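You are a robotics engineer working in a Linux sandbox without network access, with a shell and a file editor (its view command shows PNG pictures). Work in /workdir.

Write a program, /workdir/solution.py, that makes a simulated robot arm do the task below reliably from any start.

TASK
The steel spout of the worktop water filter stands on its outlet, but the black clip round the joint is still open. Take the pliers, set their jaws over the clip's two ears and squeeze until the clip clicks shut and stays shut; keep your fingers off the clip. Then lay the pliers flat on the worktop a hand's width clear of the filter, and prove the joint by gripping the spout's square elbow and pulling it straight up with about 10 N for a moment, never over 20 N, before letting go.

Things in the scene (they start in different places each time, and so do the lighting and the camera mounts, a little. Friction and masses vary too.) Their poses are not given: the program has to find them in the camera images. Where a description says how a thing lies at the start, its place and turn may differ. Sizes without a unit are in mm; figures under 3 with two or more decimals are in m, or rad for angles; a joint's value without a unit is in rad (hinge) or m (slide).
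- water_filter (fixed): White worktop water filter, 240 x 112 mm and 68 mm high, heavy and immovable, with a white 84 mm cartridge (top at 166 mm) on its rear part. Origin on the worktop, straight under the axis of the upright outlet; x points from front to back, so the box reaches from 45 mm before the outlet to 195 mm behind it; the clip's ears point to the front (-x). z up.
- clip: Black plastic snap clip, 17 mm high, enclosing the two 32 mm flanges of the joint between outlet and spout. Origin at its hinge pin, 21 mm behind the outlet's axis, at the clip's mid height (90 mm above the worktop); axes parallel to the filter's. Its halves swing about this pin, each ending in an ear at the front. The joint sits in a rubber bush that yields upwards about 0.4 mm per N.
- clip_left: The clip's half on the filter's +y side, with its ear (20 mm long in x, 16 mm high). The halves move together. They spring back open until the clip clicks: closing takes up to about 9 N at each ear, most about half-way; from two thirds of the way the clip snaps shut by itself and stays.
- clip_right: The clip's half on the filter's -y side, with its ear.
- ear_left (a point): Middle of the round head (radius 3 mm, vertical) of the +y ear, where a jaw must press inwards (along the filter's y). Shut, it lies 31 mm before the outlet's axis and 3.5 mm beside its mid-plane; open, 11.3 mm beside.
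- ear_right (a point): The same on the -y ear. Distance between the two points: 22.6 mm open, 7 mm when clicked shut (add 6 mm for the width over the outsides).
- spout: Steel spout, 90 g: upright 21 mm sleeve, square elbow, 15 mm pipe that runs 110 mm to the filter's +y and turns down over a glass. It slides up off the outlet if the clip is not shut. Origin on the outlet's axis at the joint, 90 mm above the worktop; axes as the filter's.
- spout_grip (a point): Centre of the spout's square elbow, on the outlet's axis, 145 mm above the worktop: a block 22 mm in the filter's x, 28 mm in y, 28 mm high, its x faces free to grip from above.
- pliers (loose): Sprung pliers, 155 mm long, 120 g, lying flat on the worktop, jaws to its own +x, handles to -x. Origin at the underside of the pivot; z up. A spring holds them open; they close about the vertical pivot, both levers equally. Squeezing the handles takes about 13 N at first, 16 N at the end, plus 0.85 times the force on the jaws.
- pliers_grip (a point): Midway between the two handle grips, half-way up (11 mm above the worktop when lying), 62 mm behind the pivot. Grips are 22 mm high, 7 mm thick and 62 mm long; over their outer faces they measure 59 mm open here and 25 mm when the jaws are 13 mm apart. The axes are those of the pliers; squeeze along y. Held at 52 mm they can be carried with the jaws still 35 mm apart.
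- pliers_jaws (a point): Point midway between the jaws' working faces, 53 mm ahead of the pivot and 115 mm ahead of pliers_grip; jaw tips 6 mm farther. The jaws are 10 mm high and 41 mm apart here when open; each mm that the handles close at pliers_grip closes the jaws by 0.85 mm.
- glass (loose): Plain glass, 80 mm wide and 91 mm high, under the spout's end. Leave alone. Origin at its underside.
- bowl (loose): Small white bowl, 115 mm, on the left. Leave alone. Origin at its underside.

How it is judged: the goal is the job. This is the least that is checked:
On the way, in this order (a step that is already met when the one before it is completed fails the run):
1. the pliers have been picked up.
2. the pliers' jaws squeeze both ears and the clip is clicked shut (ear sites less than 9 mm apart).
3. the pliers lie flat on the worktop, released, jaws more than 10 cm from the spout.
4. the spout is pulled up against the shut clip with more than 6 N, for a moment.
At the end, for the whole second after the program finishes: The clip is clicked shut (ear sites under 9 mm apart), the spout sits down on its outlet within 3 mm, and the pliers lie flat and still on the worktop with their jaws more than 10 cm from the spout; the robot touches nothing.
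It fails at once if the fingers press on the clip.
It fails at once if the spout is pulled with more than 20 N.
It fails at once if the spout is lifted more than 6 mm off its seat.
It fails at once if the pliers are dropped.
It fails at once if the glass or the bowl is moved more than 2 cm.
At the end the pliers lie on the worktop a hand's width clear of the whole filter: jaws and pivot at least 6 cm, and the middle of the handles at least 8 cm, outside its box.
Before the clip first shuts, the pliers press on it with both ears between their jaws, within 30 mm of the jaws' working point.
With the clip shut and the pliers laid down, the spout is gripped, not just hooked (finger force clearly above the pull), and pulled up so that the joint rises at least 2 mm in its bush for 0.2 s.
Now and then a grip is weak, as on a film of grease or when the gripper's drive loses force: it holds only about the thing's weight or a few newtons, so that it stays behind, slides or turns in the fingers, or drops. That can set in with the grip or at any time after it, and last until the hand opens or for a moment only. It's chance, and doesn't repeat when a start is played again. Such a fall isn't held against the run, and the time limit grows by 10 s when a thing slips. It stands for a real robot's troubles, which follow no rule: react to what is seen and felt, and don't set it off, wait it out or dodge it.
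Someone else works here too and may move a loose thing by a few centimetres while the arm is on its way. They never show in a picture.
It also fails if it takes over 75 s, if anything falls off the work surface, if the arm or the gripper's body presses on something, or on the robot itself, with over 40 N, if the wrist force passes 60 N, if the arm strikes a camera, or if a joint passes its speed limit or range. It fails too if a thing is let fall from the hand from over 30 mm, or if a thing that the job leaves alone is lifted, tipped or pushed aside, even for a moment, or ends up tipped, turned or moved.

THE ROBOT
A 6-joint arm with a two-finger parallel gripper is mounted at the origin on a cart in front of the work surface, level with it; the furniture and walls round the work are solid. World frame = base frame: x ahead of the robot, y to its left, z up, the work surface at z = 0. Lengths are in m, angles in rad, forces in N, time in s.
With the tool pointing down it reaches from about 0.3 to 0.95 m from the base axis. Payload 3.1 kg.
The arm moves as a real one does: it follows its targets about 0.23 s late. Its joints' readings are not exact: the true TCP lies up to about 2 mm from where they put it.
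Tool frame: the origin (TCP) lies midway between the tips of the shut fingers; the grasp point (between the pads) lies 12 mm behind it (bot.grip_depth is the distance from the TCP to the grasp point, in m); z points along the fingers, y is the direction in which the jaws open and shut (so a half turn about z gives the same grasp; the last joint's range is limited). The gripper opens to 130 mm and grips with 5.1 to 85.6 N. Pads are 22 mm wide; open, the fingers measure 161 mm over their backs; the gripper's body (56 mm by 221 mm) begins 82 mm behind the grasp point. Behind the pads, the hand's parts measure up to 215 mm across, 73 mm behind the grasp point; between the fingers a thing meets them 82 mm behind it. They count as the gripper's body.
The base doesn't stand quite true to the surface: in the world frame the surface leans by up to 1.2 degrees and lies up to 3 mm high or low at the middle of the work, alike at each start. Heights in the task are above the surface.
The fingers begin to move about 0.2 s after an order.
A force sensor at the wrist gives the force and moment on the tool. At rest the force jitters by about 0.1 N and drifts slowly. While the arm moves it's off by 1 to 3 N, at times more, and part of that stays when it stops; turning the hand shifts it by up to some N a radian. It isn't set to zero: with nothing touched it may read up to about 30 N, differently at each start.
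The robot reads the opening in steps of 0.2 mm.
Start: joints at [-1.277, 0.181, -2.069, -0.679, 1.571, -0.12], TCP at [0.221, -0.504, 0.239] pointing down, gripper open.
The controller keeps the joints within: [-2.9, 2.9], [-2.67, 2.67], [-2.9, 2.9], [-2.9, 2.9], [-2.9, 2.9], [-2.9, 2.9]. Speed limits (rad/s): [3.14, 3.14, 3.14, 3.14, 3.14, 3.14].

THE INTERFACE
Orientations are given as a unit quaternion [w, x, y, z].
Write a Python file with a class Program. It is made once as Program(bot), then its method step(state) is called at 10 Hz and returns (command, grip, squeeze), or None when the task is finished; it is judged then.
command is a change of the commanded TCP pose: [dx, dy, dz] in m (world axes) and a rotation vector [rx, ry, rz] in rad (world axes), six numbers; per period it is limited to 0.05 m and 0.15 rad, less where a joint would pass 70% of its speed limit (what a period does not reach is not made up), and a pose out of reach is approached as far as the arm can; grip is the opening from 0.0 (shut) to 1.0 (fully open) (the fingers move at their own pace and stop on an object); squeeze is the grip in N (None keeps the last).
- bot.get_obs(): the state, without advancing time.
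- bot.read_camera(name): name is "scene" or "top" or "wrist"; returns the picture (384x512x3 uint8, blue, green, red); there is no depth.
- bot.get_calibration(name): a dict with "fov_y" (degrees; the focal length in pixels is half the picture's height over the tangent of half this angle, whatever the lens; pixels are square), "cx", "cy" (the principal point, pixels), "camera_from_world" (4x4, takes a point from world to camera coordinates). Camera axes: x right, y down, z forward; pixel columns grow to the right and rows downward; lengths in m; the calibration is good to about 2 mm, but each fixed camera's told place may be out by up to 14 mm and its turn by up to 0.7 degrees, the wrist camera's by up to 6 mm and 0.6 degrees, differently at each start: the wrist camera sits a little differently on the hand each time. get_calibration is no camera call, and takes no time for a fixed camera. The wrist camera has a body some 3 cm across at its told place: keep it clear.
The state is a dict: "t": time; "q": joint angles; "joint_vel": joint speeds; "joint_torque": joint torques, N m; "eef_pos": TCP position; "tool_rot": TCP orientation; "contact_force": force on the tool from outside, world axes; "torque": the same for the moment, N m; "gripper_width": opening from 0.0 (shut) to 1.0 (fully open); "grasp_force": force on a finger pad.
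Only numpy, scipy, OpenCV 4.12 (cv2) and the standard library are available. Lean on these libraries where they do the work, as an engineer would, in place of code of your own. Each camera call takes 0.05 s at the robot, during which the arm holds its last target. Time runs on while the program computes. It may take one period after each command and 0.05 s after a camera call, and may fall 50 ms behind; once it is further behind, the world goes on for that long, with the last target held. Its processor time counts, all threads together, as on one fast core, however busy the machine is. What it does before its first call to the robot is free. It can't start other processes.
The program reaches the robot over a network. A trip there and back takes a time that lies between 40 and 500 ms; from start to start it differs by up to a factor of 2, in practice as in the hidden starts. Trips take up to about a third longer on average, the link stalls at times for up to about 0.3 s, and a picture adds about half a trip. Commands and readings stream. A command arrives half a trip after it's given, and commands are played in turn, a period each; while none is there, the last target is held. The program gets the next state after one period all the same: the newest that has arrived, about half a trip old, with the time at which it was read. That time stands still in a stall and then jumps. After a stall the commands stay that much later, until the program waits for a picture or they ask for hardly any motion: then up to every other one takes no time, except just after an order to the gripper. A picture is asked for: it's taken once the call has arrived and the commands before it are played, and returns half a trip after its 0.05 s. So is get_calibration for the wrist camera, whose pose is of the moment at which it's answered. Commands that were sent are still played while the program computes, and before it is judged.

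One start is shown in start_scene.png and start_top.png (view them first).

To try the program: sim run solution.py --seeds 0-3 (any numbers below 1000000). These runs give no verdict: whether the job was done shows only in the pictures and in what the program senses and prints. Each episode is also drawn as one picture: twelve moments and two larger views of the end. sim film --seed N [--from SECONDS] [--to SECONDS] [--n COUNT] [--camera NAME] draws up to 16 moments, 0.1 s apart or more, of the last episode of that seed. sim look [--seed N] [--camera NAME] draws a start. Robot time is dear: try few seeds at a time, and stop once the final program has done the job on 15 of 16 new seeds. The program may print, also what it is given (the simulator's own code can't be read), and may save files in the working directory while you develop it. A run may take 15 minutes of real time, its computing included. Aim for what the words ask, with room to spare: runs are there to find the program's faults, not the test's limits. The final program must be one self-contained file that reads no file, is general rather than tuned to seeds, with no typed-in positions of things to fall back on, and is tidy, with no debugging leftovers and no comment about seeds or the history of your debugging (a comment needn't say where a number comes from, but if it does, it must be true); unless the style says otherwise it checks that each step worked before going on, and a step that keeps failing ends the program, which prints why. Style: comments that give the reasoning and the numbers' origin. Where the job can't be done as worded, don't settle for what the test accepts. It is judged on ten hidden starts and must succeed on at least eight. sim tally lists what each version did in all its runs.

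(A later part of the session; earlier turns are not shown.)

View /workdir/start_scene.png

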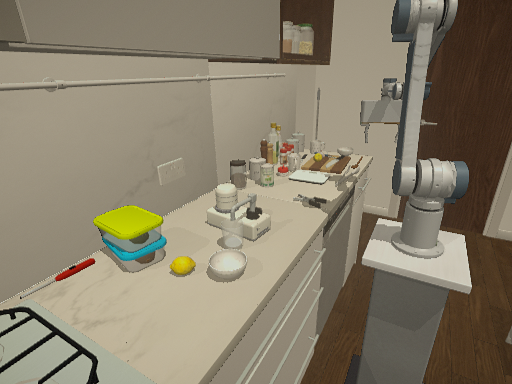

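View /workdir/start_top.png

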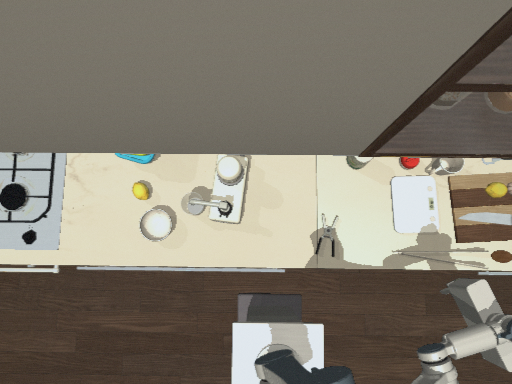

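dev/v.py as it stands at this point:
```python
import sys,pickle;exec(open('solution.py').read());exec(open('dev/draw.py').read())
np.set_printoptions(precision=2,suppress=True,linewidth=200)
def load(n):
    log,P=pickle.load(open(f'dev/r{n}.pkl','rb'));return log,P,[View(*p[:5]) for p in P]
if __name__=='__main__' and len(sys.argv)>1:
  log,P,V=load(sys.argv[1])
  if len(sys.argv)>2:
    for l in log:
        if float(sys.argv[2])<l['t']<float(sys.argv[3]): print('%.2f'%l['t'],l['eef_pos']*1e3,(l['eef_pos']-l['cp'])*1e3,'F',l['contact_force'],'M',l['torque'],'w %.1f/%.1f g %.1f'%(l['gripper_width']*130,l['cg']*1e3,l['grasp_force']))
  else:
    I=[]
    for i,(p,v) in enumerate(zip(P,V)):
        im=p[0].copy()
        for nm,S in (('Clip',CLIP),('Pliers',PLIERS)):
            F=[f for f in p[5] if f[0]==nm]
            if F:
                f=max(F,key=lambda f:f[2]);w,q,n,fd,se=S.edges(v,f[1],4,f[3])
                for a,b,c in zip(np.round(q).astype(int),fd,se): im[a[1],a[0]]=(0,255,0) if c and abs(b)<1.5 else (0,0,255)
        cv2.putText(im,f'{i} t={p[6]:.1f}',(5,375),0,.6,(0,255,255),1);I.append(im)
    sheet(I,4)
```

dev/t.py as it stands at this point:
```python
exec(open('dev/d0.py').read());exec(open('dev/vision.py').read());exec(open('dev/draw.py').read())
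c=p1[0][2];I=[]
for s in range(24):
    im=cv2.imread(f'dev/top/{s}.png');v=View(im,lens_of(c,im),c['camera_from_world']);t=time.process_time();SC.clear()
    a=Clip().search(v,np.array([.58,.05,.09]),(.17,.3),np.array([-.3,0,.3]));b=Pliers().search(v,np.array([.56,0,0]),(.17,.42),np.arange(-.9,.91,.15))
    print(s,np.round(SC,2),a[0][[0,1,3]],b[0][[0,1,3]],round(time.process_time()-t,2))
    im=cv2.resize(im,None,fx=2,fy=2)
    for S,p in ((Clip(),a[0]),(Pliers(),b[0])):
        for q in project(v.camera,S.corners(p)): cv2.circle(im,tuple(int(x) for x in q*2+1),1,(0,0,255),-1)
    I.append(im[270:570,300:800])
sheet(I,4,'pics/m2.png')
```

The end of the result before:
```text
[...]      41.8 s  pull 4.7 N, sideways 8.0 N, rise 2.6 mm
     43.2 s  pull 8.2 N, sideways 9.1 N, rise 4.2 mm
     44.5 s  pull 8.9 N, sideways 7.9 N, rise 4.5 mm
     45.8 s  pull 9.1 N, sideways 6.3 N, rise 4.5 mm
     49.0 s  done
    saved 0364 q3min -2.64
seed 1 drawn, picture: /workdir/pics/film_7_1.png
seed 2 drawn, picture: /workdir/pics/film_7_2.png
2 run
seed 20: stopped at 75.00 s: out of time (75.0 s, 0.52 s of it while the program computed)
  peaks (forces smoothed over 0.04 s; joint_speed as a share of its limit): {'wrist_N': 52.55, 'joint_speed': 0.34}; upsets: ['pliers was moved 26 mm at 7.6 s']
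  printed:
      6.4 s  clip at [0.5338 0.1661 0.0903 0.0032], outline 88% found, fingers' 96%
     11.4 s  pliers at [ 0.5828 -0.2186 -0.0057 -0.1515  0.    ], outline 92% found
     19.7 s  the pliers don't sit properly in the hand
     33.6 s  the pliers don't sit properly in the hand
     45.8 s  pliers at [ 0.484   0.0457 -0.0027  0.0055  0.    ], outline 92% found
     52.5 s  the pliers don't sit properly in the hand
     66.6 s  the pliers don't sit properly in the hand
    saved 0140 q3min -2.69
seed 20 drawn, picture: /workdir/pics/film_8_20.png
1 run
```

```bash
cd /workdir; python3 dev/v.py 0364 11.4 14.6; echo; python3 dev/v.py 0364 29.5 32.5; echo; python3 dev/v.py 0140 11.4 34 | awk 'NR%3==0';python3 dev/v.py 0140; cat > dev/t.py <<'E'
exec(open('dev/v.py').read());np.set_printoptions(precision=4)
for n in ('0364','0140'):
  log,P,V=load(n)
  for i,p in enumerate(P[:12]):
    for f in p[5]: print(n,i,f[:3])
E
python3 dev/t.py
```

View /workdir/pics/m.png

```text
11.46 [ 556.12 -288.58   26.65] [ 0.08 -0.1   2.59] F [-0.26 -1.71 -6.42] M [ 0.12 -0.   -0.  ] w 79.9/80.0 g 0.0
11.56 [ 556.12 -288.57   26.57] [ 0.15 -0.19  5.48] F [-0.21 -1.75 -6.4 ] M [ 0.12 -0.01 -0.01] w 79.9/80.0 g 0.0
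11.66 [ 556.15 -288.56   26.18] [ 0.27 -0.32  8.91] F [-0.19 -1.67 -6.36] M [ 0.12 -0.01 -0.01] w 79.9/80.0 g 0.0
11.76 [ 556.12 -288.52   25.  ] [ 0.34 -0.43 12.08] F [ 0.18 -1.43 -6.15] M [ 0.12 -0.01  0.01] w 79.9/80.0 g 0.0
11.86 [ 556.04 -288.43   22.83] [ 0.37 -0.5  14.45] F [-0.08 -1.66 -6.4 ] M [ 0.12 -0.   -0.01] w 79.9/80.0 g 0.0
11.96 [ 555.97 -288.32   19.79] [ 0.39 -0.55 15.76] F [-0.06 -1.47 -6.04] M [ 0.12 -0.01 -0.  ] w 79.9/80.0 g 0.0
12.06 [ 555.86 -288.18   16.05] [ 0.37 -0.54 15.83] F [-0.17 -1.6  -6.72] M [ 0.12 -0.01 -0.  ] w 79.9/80.0 g 0.0
12.16 [ 555.75 -288.03   11.88] [ 0.33 -0.49 14.63] F [-0.17 -1.25 -6.68] M [ 0.12 -0.01  0.  ] w 79.9/80.0 g 0.0
12.26 [ 555.64 -287.87    7.62] [ 0.26 -0.4  12.26] F [ 0.01 -1.87 -6.78] M [ 0.12 -0.01 -0.01] w 79.9/80.0 g 0.0
12.36 [ 555.52 -287.73    3.62] [ 0.16 -0.28  8.9 ] F [-0.07 -1.26 -6.45] M [ 0.12 -0.01  0.  ] w 79.9/80.0 g 0.0
12.46 [ 555.43 -287.6     0.19] [ 0.07 -0.15  5.47] F [-0.04 -1.81 -6.54] M [ 0.12 -0.01 -0.  ] w 79.9/80.0 g 0.0
12.56 [ 555.36 -287.5    -2.4 ] [ 0.   -0.05  2.88] F [-0.18 -1.64 -6.72] M [ 0.12 -0.01 -0.  ] w 79.9/80.0 g 0.0
12.66 [ 555.46 -287.53   -3.02] [0. 0. 0.] F [-10.42   2.28  11.71] M [1.93 2.28 0.46] w 80.1/80.0 g 9.2
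12.76 [ 555.49 -287.56   -3.01] [ 0.03 -0.03 -0.99] F [-13.45   3.22  15.97] M [2.3  2.95 0.61] w 80.1/80.0 g 11.1
12.86 [ 555.49 -287.56   -3.01] [ 0.02 -0.03 -1.99] F [-13.63   3.4   16.29] M [2.36 2.98 0.61] w 80.1/80.0 g 11.4
12.96 [ 555.5  -287.55   -3.01] [ 0.03 -0.03 -1.99] F [-13.41   3.4   16.2 ] M [2.35 2.97 0.61] w 80.1/64.0 g 11.3
13.06 [ 555.46 -287.53   -2.92] [-0.01  0.   -1.9 ] F [-7.15  0.91  5.4 ] M [1.29 1.57 0.32] w 80.1/64.0 g 6.0
13.16 [ 555.38 -287.49   -2.86] [-0.09  0.03 -1.84] F [-0.17 -2.08 -3.44] M [ 0.2  -0.01 -0.01] w 79.9/64.0 g 1.5
13.26 [ 555.05 -286.75   -3.01] [-0.42  0.78 -1.99] F [-0.93  3.73 -1.87] M [1.36 0.14 0.  ] w 76.6/64.0 g 2.5
13.36 [ 554.54 -286.97   -2.89] [-0.92  0.55 -1.88] F [-0.11 -1.82 -6.7 ] M [ 0.11 -0.01 -0.  ] w 65.7/64.0 g 0.0
13.46 [ 554.67 -286.75   -2.46] [-0.79  0.78 -1.44] F [ 0.22 -1.26 -6.49] M [ 0.19 -0.07 -0.  ] w 64.2/64.0 g 0.0
13.56 [ 554.65 -286.92   -2.03] [-0.82  0.6  -1.01] F [-0.35 -1.49 -6.61] M [ 0.12 -0.01 -0.  ] w 64.1/64.0 g 0.0
13.66 [ 554.86 -286.83   -1.73] [-0.61  0.7  -0.71] F [ 0.05 -1.33 -6.78] M [ 0.14 -0.01 -0.  ] w 64.1/64.0 g 0.0
13.76 [ 555.16 -287.04   -1.39] [-0.3   0.49 -0.37] F [-0.03 -1.68 -6.92] M [ 0.12 -0.01  0.  ] w 64.1/64.0 g 0.0
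13.86 [ 555.34 -287.15   -1.21] [-0.13  0.37 -0.19] F [ 0.03 -1.78 -6.96] M [ 0.12 -0.01  0.  ] w 64.1/52.9 g 0.0
13.96 [ 555.42 -287.22   -1.12] [-0.04  0.31 -0.1 ] F [ 0.06 -1.44 -6.86] M [ 0.12 -0.01  0.01] w 64.1/52.9 g 0.0
14.06 [ 555.49 -287.25   -1.08] [ 0.02  0.28 -0.06] F [ 0.   -1.65 -6.91] M [ 0.13 -0.01 -0.  ] w 64.1/52.9 g 0.0
14.16 [ 555.54 -287.24   -1.05] [ 0.07  0.29 -0.04] F [ 0.13 -1.56 -6.85] M [ 0.12 -0.    0.  ] w 60.5/52.9 g 0.0
14.26 [ 555.52 -287.3    -1.03] [ 0.05  0.23 -0.01] F [-0.02 -1.62 -6.72] M [0.12 0.01 0.01] w 54.1/52.9 g 13.7
14.36 [ 555.5  -287.33   -1.02] [ 0.04  0.2  -0.  ] F [-0.12 -1.6  -6.66] M [0.12 0.01 0.  ] w 53.3/52.9 g 13.7
14.46 [ 555.5  -287.32   -1.03] [ 0.03  0.2  -3.67] F [-0.05 -1.47 -6.69] M [0.12 0.01 0.  ] w 53.3/52.9 g 13.7
14.56 [ 555.49 -287.33   -1.03] [  0.02   0.2  -12.52] F [-0.   -1.63 -6.81] M [0.11 0.02 0.01] w 53.3/52.9 g 13.7

29.57 [441.42 -97.71  84.82] [ 1.12 -0.43 36.67] F [ 0.06 -1.72 -7.31] M [ 0.11 -0.02  0.  ] w 53.3/52.9 g 13.5
29.68 [441.18 -97.62  77.21] [ 0.89 -0.34 40.81] F [-0.65 -1.65 -7.11] M [ 0.13 -0.02  0.01] w 53.3/52.9 g 13.5
29.77 [441.23 -97.65  67.87] [ 0.93 -0.37 42.43] F [-0.47 -1.57 -7.62] M [ 0.13 -0.02  0.  ] w 53.3/52.9 g 13.5
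29.88 [441.26 -97.66  57.22] [ 0.97 -0.38 41.19] F [-0.51 -2.22 -7.62] M [ 0.13 -0.03 -0.  ] w 53.3/52.9 g 13.5
29.98 [441.25 -97.66  45.97] [ 0.96 -0.38 37.16] F [-0.93 -2.5  -7.55] M [ 0.12 -0.03 -0.  ] w 53.3/52.9 g 13.5
30.07 [441.2  -97.65  34.86] [ 0.9  -0.36 30.59] F [-0.01 -2.25 -8.53] M [ 0.14 -0.03  0.01] w 53.3/52.9 g 13.5
30.18 [441.11 -97.6   24.65] [ 0.81 -0.32 21.93] F [-0.57 -1.08 -8.07] M [ 0.12 -0.03 -0.  ] w 53.3/52.9 g 13.5
30.27 [440.97 -97.54  16.02] [ 0.67 -0.26 13.3 ] F [-0.31 -1.79 -8.06] M [ 0.12 -0.02  0.  ] w 53.3/52.9 g 13.5
30.38 [440.79 -97.48   9.65] [ 0.49 -0.2   6.93] F [-0.17 -2.08 -8.4 ] M [ 0.12 -0.03  0.  ] w 53.3/52.9 g 13.5
30.48 [440.58 -97.4    5.84] [ 0.28 -0.12  3.12] F [-0.46 -2.01 -7.96] M [ 0.13 -0.02 -0.  ] w 53.3/52.9 g 13.5
30.57 [440.5  -97.37   4.08] [ 0.2  -0.09  1.57] F [-0.12 -1.83 -8.04] M [ 0.13 -0.02  0.  ] w 53.3/52.9 g 13.5
30.68 [440.48 -97.39   3.37] [ 0.18 -0.11  1.46] F [-0.31 -1.55 -7.77] M [ 0.12 -0.03  0.  ] w 53.3/52.9 g 13.5
30.77 [440.43 -97.38   3.05] [ 0.14 -0.1   2.09] F [-0.27 -1.64 -7.73] M [ 0.12 -0.02  0.  ] w 53.3/52.9 g 13.5
30.88 [440.4  -97.37   2.78] [ 0.11 -0.09  3.06] F [-0.19 -1.67 -7.74] M [ 0.12 -0.03  0.  ] w 53.3/52.9 g 13.5
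30.98 [440.37 -97.34   2.32] [ 0.07 -0.06  4.05] F [-0.44 -1.71 -7.35] M [0.13 0.01 0.01] w 53.3/52.9 g 13.5
31.07 [440.39 -97.38   2.01] [0. 0. 0.] F [-4.72  0.07  2.94] M [0.5  1.02 0.01] w 53.3/52.9 g 13.5
31.18 [440.48 -97.41   1.85] [ 0.1  -0.04 -0.16] F [-10.63   2.04  16.14] M [0.99 2.3  0.02] w 53.3/64.0 g 13.4
31.27 [440.78 -97.47   1.58] [ 0.4  -0.09 -0.43] F [-8.21  1.25 14.08] M [0.86 1.8  0.04] w 53.3/64.0 g 12.6
31.38 [440.77 -97.46   1.65] [ 0.38 -0.09 -0.36] F [-6.28  0.68  8.93] M [0.71 1.35 0.04] w 53.3/64.0 g 12.7
31.48 [440.61 -97.79   1.78] [ 0.22 -0.41 -0.23] F [ 1.36 -2.07 -0.69] M [-0.   -0.28  0.03] w 56.8/64.0 g 11.6
31.57 [439.39 -97.57   0.96] [-0.99 -0.19 -1.05] F [-0.55 -1.99 -6.92] M [ 0.12 -0.02 -0.  ] w 63.1/64.0 g 0.0
31.68 [439.28 -97.03   0.98] [-1.11  0.35 -1.03] F [-0.29 -1.7  -6.34] M [ 0.09 -0.03  0.01] w 63.9/64.0 g 0.0
31.77 [439.56 -97.02   1.32] [-0.82  0.35 -0.69] F [-0.07 -1.62 -6.72] M [ 0.11 -0.04  0.  ] w 64.1/80.0 g 0.0
31.88 [439.92 -97.16   1.63] [-0.46  0.22 -0.38] F [-0.32 -1.4  -6.87] M [ 0.12 -0.05  0.  ] w 64.1/80.0 g 0.0
31.98 [440.12 -97.24   1.81] [-0.26  0.14 -0.2 ] F [-0.26 -1.56 -6.88] M [ 0.11 -0.04  0.  ] w 64.1/80.0 g 0.0
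32.08 [440.24 -97.28   1.91] [-0.15  0.1  -0.09] F [-0.28 -1.43 -6.79] M [ 0.12 -0.04  0.01] w 67.4/80.0 g 0.0
32.17 [440.32 -97.31   1.98] [-0.07  0.06 -0.03] F [-0.39 -1.44 -6.84] M [ 0.11 -0.04 -0.  ] w 78.3/80.0 g 0.0
32.27 [440.35 -97.33   1.99] [-0.04  0.05 -0.01] F [-0.31 -1.43 -6.87] M [ 0.12 -0.04  0.  ] w 79.8/80.0 g 0.0
32.38 [440.36 -97.33   2.  ] [-0.02  0.03 -3.33] F [-0.32 -1.41 -6.84] M [ 0.12 -0.04  0.  ] w 79.9/80.0 g 0.0
32.48 [440.36 -97.33   2.  ] [  0.02   0.   -11.37] F [-0.31 -1.45 -6.75] M [ 0.12 -0.04  0.  ] w 79.9/80.0 g 0.0

11.80 [ 534.21 -211.59   27.91] [ 0.27 -0.17  8.38] F [ 4.67 -1.52  1.41] M [-0.03 -0.05  0.1 ] w 79.9/80.0 g 0.0
12.10 [ 534.   -211.44   21.1 ] [ 0.39 -0.26 14.34] F [ 4.84 -1.73  1.54] M [-0.03 -0.04  0.11] w 79.9/80.0 g 0.0
12.40 [ 533.65 -211.21    9.21] [ 0.24 -0.17 10.81] F [ 4.54 -1.78  1.31] M [-0.03 -0.04  0.1 ] w 79.9/80.0 g 0.0
12.70 [ 533.39 -211.04    0.1 ] [-0.   -0.01  2.31] F [ 4.86 -1.8   1.01] M [-0.04 -0.04  0.11] w 79.9/80.0 g 0.0
13.00 [ 533.53 -211.06   -1.76] [ 0.14 -0.03  0.45] F [ 2.66 -0.86  4.78] M [0.32 0.41 0.21] w 79.9/64.0 g 1.8
13.30 [ 533.93 -210.2    -1.89] [0.54 0.83 0.33] F [5.23 2.47 6.01] M [ 1.05 -0.13  0.1 ] w 65.0/64.0 g 2.4
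13.59 [ 533.96 -210.05   -1.91] [0.57 0.97 0.31] F [4.77 3.35 6.97] M [ 1.24 -0.08  0.1 ] w 64.1/64.0 g 2.8
13.89 [ 533.97 -210.04   -1.91] [-0.    0.02 -0.01] F [4.9  3.36 6.9 ] M [ 1.25 -0.08  0.12] w 64.1/52.9 g 2.8
14.19 [ 533.9  -210.27   -1.92] [-0.08 -0.2  -0.02] F [4.64 1.61 7.11] M [0.85 0.   0.11] w 53.5/52.9 g 16.3
14.50 [ 533.89 -210.26   -1.92] [ -0.08  -0.19 -21.36] F [4.93 1.89 6.84] M [ 0.88 -0.04  0.11] w 53.3/52.9 g 16.4
14.80 [ 532.71 -209.98   12.55] [ -1.26   0.08 -10.55] F [ 4.54 -1.99 -0.5 ] M [-0.03 -0.03  0.11] w 53.3/52.9 g 13.6
15.10 [ 532.85 -210.59   21.61] [-1.12 -0.52 -1.49] F [ 4.79 -1.65 -0.11] M [-0.03 -0.04  0.11] w 53.3/52.9 g 13.6
15.40 [ 533.22 -210.88   22.55] [-0.75 -0.82 -0.55] F [ 4.86 -1.75  0.16] M [-0.03 -0.03  0.11] w 53.3/52.9 g 13.6
15.70 [ 533.37 -210.97   22.75] [ 0.    0.   -3.52] F [ 4.66 -1.62 -0.04] M [-0.03 -0.02  0.11] w 53.3/52.9 g 13.6
16.12 [ 533.07 -210.87   26.14] [ -0.3    0.1  -40.04] F [ 4.76 -1.43 -1.2 ] M [-0.03 -0.03  0.11] w 53.3/52.9 g 13.6
16.43 [ 533.74 -211.23   58.17] [  0.37  -0.26 -35.64] F [ 5.04 -2.21 -0.16] M [-0.03 -0.03  0.1 ] w 53.3/52.9 g 13.6
16.73 [ 533.51 -211.13   88.97] [ 10.95 -21.37  -4.85] F [ 5.03 -1.69  0.34] M [-0.04 -0.04  0.11] w 53.3/52.9 g 13.6
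17.02 [ 523.83 -196.35   93.32] [ 30.79 -64.52  -0.49] F [ 5.2  -1.66  0.58] M [-0.04 -0.07  0.11] w 53.3/52.9 g 13.6
17.32 [ 499.08 -143.93   93.67] [ 46.38 -91.25  -0.14] F [ 5.14 -2.74  0.17] M [-0.07 -0.05  0.11] w 53.3/52.9 g 13.6
17.62 [463.17 -70.37  93.7 ] [ 50.8  -96.83  -0.12] F [ 5.47 -2.96  0.69] M [-0.05 -0.04  0.12] w 53.3/52.9 g 13.6
17.93 [422.19  12.9   93.78] [ 39.35 -71.5   -0.04] F [ 5.06 -1.63 -0.31] M [-0.01 -0.03  0.11] w 53.3/52.9 g 13.6
18.23 [389.76  74.28  93.89] [ 17.72 -31.32   0.08] F [ 4.62 -1.35  0.43] M [ 0.01 -0.01  0.12] w 53.3/52.9 g 13.6
18.52 [374.43 102.63  93.93] [  1.69 -26.31   0.11] F [ 4.73 -1.92  0.21] M [-0.01 -0.01  0.11] w 53.3/52.9 g 13.6
18.82 [372.93 122.53  94.71] [ -0.83 -40.11   0.89] F [ 5.06 -2.46 -0.09] M [-0.05 -0.04  0.11] w 53.3/52.9 g 13.6
19.12 [373.58 156.11  94.1 ] [-0.27 -9.5   0.29] F [ 4.61 -1.39 -0.12] M [ 0.02 -0.04  0.11] w 53.3/52.9 g 13.6
19.43 [373.74 164.89  93.84] [-0.1  -0.72  0.03] F [ 4.8  -1.83 -0.05] M [-0.02 -0.03  0.11] w 53.3/52.9 g 13.6
19.84 [373.83 165.51  93.82] [ 0.33 11.19  0.  ] F [ 4.71 -1.69 -0.02] M [-0.02 -0.04  0.1 ] w 53.3/52.9 g 13.6
20.14 [373.79 157.04  92.98] [ 1.41 40.14 -0.83] F [ 4.65 -1.36 -0.61] M [ 0.02 -0.03  0.11] w 53.3/52.9 g 13.6
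20.44 [372.89 124.46  93.48] [-1.5  21.14 -0.33] F [ 4.24 -2.    0.04] M [-0.05 -0.04  0.12] w 53.3/52.9 g 13.6
20.74 [374.02 104.43  93.73] [-28.92  28.88  -0.09] F [ 4.59 -1.44 -0.4 ] M [-0.05 -0.01  0.11] w 53.3/52.9 g 13.6
21.04 [397.38  82.02  94.42] [-34.11  34.24   0.61] F [ 4.56 -2.16  0.57] M [-0.02 -0.02  0.11] w 53.3/52.9 g 13.6
21.34 [425.71  52.78  93.92] [-8.13  7.29  0.11] F [ 4.59 -1.74  0.4 ] M [-0.04 -0.07  0.1 ] w 53.3/52.9 g 13.6
21.64 [433.    46.09  93.79] [-0.83  0.6  -0.02] F [ 4.47 -1.93 -0.31] M [-0.04 -0.05  0.1 ] w 53.3/52.9 g 13.6
21.94 [433.71  46.39  93.81] [-0.12  0.89 -0.01] F [ 4.56 -1.91  0.03] M [-0.04 -0.04  0.11] w 53.3/52.9 g 13.6
22.36 [433.83  45.54  93.82] [-0.01  0.05  0.01] F [ 4.52 -1.7  -0.01] M [-0.04 -0.03  0.1 ] w 53.3/52.9 g 13.6
22.66 [433.71  45.46  93.42] [-0.13 -0.04 12.5 ] F [ 4.7  -1.67  0.2 ] M [-0.03 -0.04  0.1 ] w 53.3/52.9 g 13.6
22.96 [434.92  45.4   83.65] [ 1.08 -0.09 33.85] F [ 5.13 -1.65  0.51] M [-0.04 -0.03  0.12] w 53.3/52.9 g 13.6
23.26 [434.93  45.39  55.9 ] [ 1.09 -0.1  37.23] F [ 5.05 -1.71  0.34] M [-0.03 -0.04  0.12] w 53.3/52.9 g 13.6
23.56 [434.74  45.41  24.79] [ 0.9  -0.09 19.  ] F [ 4.39 -1.53 -0.31] M [-0.04 -0.04  0.11] w 53.3/52.9 g 13.6
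23.86 [434.17  45.44   8.24] [ 0.33 -0.06  2.46] F [ 4.96 -2.04 -0.22] M [-0.03 -0.03  0.11] w 53.3/52.9 g 13.6
24.16 [434.01  45.41   6.07] [ 0.18 -0.08  2.05] F [ 4.8  -1.98  0.02] M [-0.04 -0.04  0.1 ] w 53.3/52.9 g 13.6
24.46 [433.91  45.41   4.45] [ 0.07 -0.09  4.67] F [ 4.77 -1.66 -0.06] M [-0.03 -0.04  0.1 ] w 53.3/52.9 g 13.6
24.75 [434.04  45.43   2.19] [ 0.07  0.02 -0.13] F [-8.28 -4.68 28.85] M [0.34 2.84 0.51] w 53.3/64.0 g 26.0
25.06 [433.98  42.26   2.6 ] [ 0.   -3.15  0.28] F [ 0.33 -8.93 15.36] M [-1.28  0.89  0.28] w 59.7/64.0 g 7.0
25.36 [433.85  40.22   2.71] [-0.12 -5.19  0.4 ] F [  2.75 -11.01  12.54] M [-1.66  0.48  0.23] w 63.9/80.0 g 5.8
25.66 [434.13  38.85   2.99] [ 0.16 -6.56  0.67] F [  0.7  -24.56  17.8 ] M [-3.66  0.58  0.2 ] w 71.9/80.0 g 8.3
25.96 [434.08  41.79   2.69] [ 0.13 -3.63 -3.35] F [ 4.78 -3.27  7.09] M [-0.02 -0.04  0.11] w 79.9/80.0 g 2.8
26.25 [432.5   42.88   4.42] [ -1.33  -2.61 -23.37] F [ 4.08 -1.82  0.78] M [-0.04 -0.03  0.11] w 79.9/80.0 g 0.0
26.56 [433.87  46.39  23.62] [ 0.04  0.9  -4.16] F [ 4.79 -1.79  1.67] M [-0.05 -0.05  0.11] w 79.9/80.0 g 0.0
26.86 [433.7   45.98  27.41] [ 0.35  2.04 -0.37] F [ 4.89 -1.86  1.1 ] M [-0.03 -0.05  0.11] w 79.9/80.0 g 0.0
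27.27 [433.87  44.73  27.73] [1.   2.33 2.81] F [ 4.65 -1.88  1.14] M [-0.02 -0.05  0.11] w 79.9/80.0 g 0.0
27.57 [433.86  42.58  26.59] [ 1.    0.18 13.8 ] F [ 4.68 -1.53  1.37] M [-0.03 -0.04  0.11] w 79.9/80.0 g 0.0
27.88 [433.06  42.35  15.3 ] [ 0.2  -0.06 14.65] F [ 4.94 -1.7   1.05] M [-0.03 -0.05  0.11] w 79.9/80.0 g 0.0
28.18 [432.84  42.35   3.07] [-0.02 -0.06  5.29] F [ 4.97 -2.04  1.59] M [-0.04 -0.05  0.1 ] w 79.9/80.0 g 0.0
28.48 [433.36  42.37   2.16] [ 0.04  0.01 -2.06] F [-14.42  -6.22  45.05] M [1.08 4.29 1.04] w 79.9/80.0 g 21.8
28.77 [432.18  42.36   2.47] [-1.14 -0.   -1.75] F [ 4.9  -1.77  1.59] M [-0.02 -0.13  0.09] w 79.9/64.0 g 0.2
29.07 [432.84  42.28   3.78] [-0.49 -0.08 -0.44] F [ 4.55 -1.55  1.26] M [-0.03 -0.06  0.1 ] w 64.1/64.0 g 0.0
29.38 [433.24  42.26   4.19] [-0.09 -0.1  -0.02] F [ 4.6  -1.7   1.11] M [-0.03 -0.05  0.1 ] w 64.1/52.9 g 0.0
29.68 [433.29  42.2    4.25] [-0.04 -0.16  0.03] F [ 4.59 -1.86  1.32] M [-0.05 -0.01  0.11] w 53.3/52.9 g 13.7
29.98 [433.11  42.27   4.66] [ -0.21  -0.09 -20.89] F [ 4.65 -1.82 -0.38] M [-0.03 -0.03  0.1 ] w 53.3/52.9 g 13.5
30.27 [433.57  42.25  20.5 ] [ 0.25 -0.11 -8.72] F [ 4.79 -1.57  0.44] M [-0.02 -0.04  0.1 ] w 53.3/52.9 g 13.5
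30.57 [433.31  42.27  28.52] [-0.01 -0.09 -0.7 ] F [ 4.63 -1.6  -0.22] M [-0.03 -0.03  0.11] w 53.3/52.9 g 13.5
30.99 [433.16  42.26  29.61] [ -0.16  -0.1  -24.72] F [ 4.42 -1.53 -0.59] M [-0.02 -0.04  0.1 ] w 53.3/52.9 g 13.5
31.29 [433.36  42.25  48.88] [  0.03  -0.11 -41.73] F [ 4.97 -1.77  0.11] M [-0.04 -0.03  0.1 ] w 53.3/52.9 g 13.5
31.59 [433.82  42.25  83.17] [  9.47  -9.38 -10.64] F [ 4.76 -1.93  0.57] M [-0.02 -0.04  0.12] w 53.3/52.9 g 13.5
31.89 [427.44  47.49  93.4 ] [ 36.48 -38.59  -0.41] F [ 5.84 -2.28  0.34] M [-0.06 -0.1   0.12] w 53.3/52.9 g 13.5
32.19 [397.73  79.99  93.53] [ 25.69 -25.62  -0.28] F [ 4.92 -2.2   0.33] M [-0.06 -0.04  0.1 ] w 53.3/52.9 g 13.5
32.49 [375.73 103.22  93.76] [  2.98 -25.72  -0.06] F [ 4.04 -1.35  0.23] M [-0.02  0.    0.11] w 53.3/52.9 g 13.5
32.78 [372.87 121.64  94.63] [ -0.89 -41.     0.82] F [ 4.61 -2.01  0.29] M [-0.06 -0.03  0.11] w 53.3/52.9 g 13.5
33.09 [373.58 156.14  94.18] [-0.27 -9.47  0.37] F [ 4.25 -1.1   0.09] M [ 0.03 -0.03  0.11] w 53.3/52.9 g 13.5
33.39 [373.76 164.89  93.86] [-0.09 -0.72  0.05] F [ 4.73 -2.   -0.03] M [-0.02 -0.03  0.11] w 53.3/52.9 g 13.5
33.81 [373.84 165.51  93.82] [0.08 2.87 0.01] F [ 4.76 -2.41  0.11] M [-0.03 -0.03  0.12] w 53.3/52.9 g 13.5
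0364 1 ('Clip', array([ 0.5743,  0.0877,  0.0901, -0.2536,  0.    ,  0.    ,  0.    ]), np.float64(0.8888888888888888))
0364 1 ('Clip', array([ 0.5743,  0.0877,  0.0901, -0.2549,  0.    ,  0.    ,  0.    ]), np.float64(0.8852459016393442))
0364 2 ('Clip', array([ 0.5743,  0.0877,  0.0901, -0.2536,  0.    ,  0.    ,  0.    ]), np.float64(0.8888888888888888))
0364 2 ('Clip', array([ 0.5743,  0.0877,  0.0901, -0.2549,  0.    ,  0.    ,  0.    ]), np.float64(0.8852459016393442))
0364 3 ('Pliers', array([ 0.6061, -0.2873, -0.0066,  0.0269,  0.    ,  0.    ,  0.    ]), np.float64(0.957983193277311))
0364 3 ('Pliers', array([ 0.6129, -0.3222, -0.0037,  0.3067,  0.    ,  0.    ,  0.    ]), np.float64(0.3389830508474576))
0364 3 ('Pliers', array([ 0.6061, -0.2872, -0.0069,  0.0269,  0.    ,  0.    ,  0.    ]), np.float64(0.957983193277311))
0364 3 ('Pliers', array([ 0.6053, -0.2861, -0.0088,  0.0267,  0.    ,  0.    ,  0.    ]), np.float64(0.9225806451612903))
0364 3 ('Pliers', array([ 0.6181, -0.3122, -0.0017,  0.4111,  0.    ,  0.    ,  0.    ]), np.float64(0.10059171597633136))
0364 3 ('Pliers', array([ 0.6053, -0.2861, -0.0088,  0.0267,  0.    ,  0.    ,  0.    ]), np.float64(0.9290322580645162))
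0364 4 ('Pliers', array([ 0.6053, -0.2861, -0.0088,  0.0267,  0.    ,  0.    ,  0.    ]), np.float64(0.9225806451612903))
0364 4 ('Pliers', array([ 0.6181, -0.3122, -0.0017,  0.4111,  0.    ,  0.    ,  0.    ]), np.float64(0.10059171597633136))
0364 4 ('Pliers', array([ 0.6053, -0.2861, -0.0088,  0.0267,  0.    ,  0.    ,  0.    ]), np.float64(0.9290322580645162))
0364 5 ('Pliers', array([ 0.6073, -0.2859,  0.0205,  0.0273, -0.0074,  0.0056,  0.0396]), np.float64(0.9300699300699301))
0364 6 ('Pliers', array([ 0.4687,  0.1152,  0.092 , -0.2526,  0.0821,  0.0074,  0.0464]), np.float64(0.859375))
0364 7 ('Pliers', array([ 0.4934,  0.1088,  0.0841, -0.2535,  0.0466,  0.0137,  0.0427]), np.float64(0.8702290076335878))
0364 7 ('Clip', array([ 0.5738,  0.0878,  0.0901, -0.2536,  0.    ,  0.    ,  0.    ]), np.float64(0.9466666666666667))
0364 8 ('Pliers', array([ 0.4897,  0.11  ,  0.0864, -0.254 ,  0.0875,  0.0136,  0.0483]), np.float64(0.8604651162790697))
0364 8 ('Clip', array([ 0.5736,  0.0877,  0.0901, -0.2536,  0.    ,  0.    ,  0.151 ]), np.float64(0.8928571428571429))
0364 8 ('Clip', array([ 0.5715,  0.0866,  0.0901, -0.2536,  0.    ,  0.    ,  0.    ]), np.float64(0.22388059701492538))
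0364 9 ('Pliers', array([ 0.4897, -0.1095,  0.0915, -0.2501,  0.0684,  0.0156,  0.0454]), np.float64(0.8560606060606061))
0364 10 ('Pliers', array([ 0.4876, -0.1108, -0.0088, -0.2556,  0.    ,  0.    ,  0.    ]), np.float64(0.8387096774193549))
0364 11 ('Clip', array([ 0.5746,  0.0891,  0.0901, -0.2536,  0.    ,  0.    ,  0.151 ]), np.float64(0.9571428571428572))
0364 11 ('Clip', array([ 0.5746,  0.0885,  0.0901, -0.2536,  0.    ,  0.    ,  0.    ]), np.float64(0.4146341463414634))
0140 1 ('Clip', array([0.5339, 0.1661, 0.0903, 0.001 , 0.    , 0.    , 0.    ]), np.float64(0.8181818181818182))
0140 1 ('Clip', array([0.5338, 0.1661, 0.0903, 0.0032, 0.    , 0.    , 0.    ]), np.float64(0.875))
0140 2 ('Clip', array([0.5339, 0.1661, 0.0903, 0.001 , 0.    , 0.    , 0.    ]), np.float64(0.8181818181818182))
0140 2 ('Clip', array([0.5338, 0.1661, 0.0903, 0.0032, 0.    , 0.    , 0.    ]), np.float64(0.875))
0140 3 ('Pliers', array([ 0.5836, -0.2193, -0.0048, -0.1534,  0.    ,  0.    ,  0.    ]), np.float64(0.957983193277311))
0140 3 ('Pliers', array([ 0.5843, -0.2549, -0.0015,  0.1322,  0.    ,  0.    ,  0.    ]), np.float64(0.3416666666666667))
0140 3 ('Pliers', array([ 0.5836, -0.2192, -0.005 , -0.1533,  0.    ,  0.    ,  0.    ]), np.float64(0.957983193277311))
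0140 3 ('Pliers', array([ 0.5828, -0.2186, -0.0057, -0.1514,  0.    ,  0.    ,  0.    ]), np.float64(0.9240506329113924))
0140 3 ('Pliers', array([ 0.5824, -0.2536, -0.0062,  0.1305,  0.    ,  0.    ,  0.    ]), np.float64(0.33613445378151263))
0140 3 ('Pliers', array([ 0.5828, -0.2186, -0.0057, -0.1515,  0.    ,  0.    ,  0.    ]), np.float64(0.9240506329113924))
0140 4 ('Pliers', array([ 0.5828, -0.2186, -0.0057, -0.1514,  0.    ,  0.    ,  0.    ]), np.float64(0.9240506329113924))
0140 4 ('Pliers', array([ 0.5824, -0.2536, -0.0062,  0.1305,  0.    ,  0.    ,  0.    ]), np.float64(0.33613445378151263))
0140 4 ('Pliers', array([ 0.5828, -0.2186, -0.0057, -0.1515,  0.    ,  0.    ,  0.    ]), np.float64(0.9240506329113924))
0140 5 ('Pliers', array([ 0.5834, -0.219 ,  0.0193, -0.1596,  0.011 ,  0.0058,  0.0386]), np.float64(0.905511811023622))
0140 6 ('Pliers', array([ 0.4215,  0.1653,  0.0908, -0.0032,  0.1956,  0.004 ,  0.0536]), np.float64(0.9173553719008265))
0140 7 ('Pliers', array([ 0.4838,  0.0455,  0.0908, -0.0033,  0.0609,  0.0114,  0.0406]), np.float64(0.875968992248062))
0140 8 ('Pliers', array([ 0.4829,  0.0422, -0.0057, -0.005 ,  0.    ,  0.    ,  0.    ]), np.float64(0.83125))
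0140 9 ('Pliers', array([ 0.485 ,  0.0424,  0.0252, -0.0014,  0.0045,  0.009 ,  0.0411]), np.float64(0.9242424242424242))
0140 10 ('Pliers', array([0.4232, 0.1658, 0.0906, 0.0075, 0.1545, 0.0036, 0.0529]), np.float64(0.9291338582677166))
0140 11 ('Pliers', array([0.4842, 0.0461, 0.0904, 0.0084, 0.0917, 0.0116, 0.0461]), np.float64(0.8846153846153846))
```

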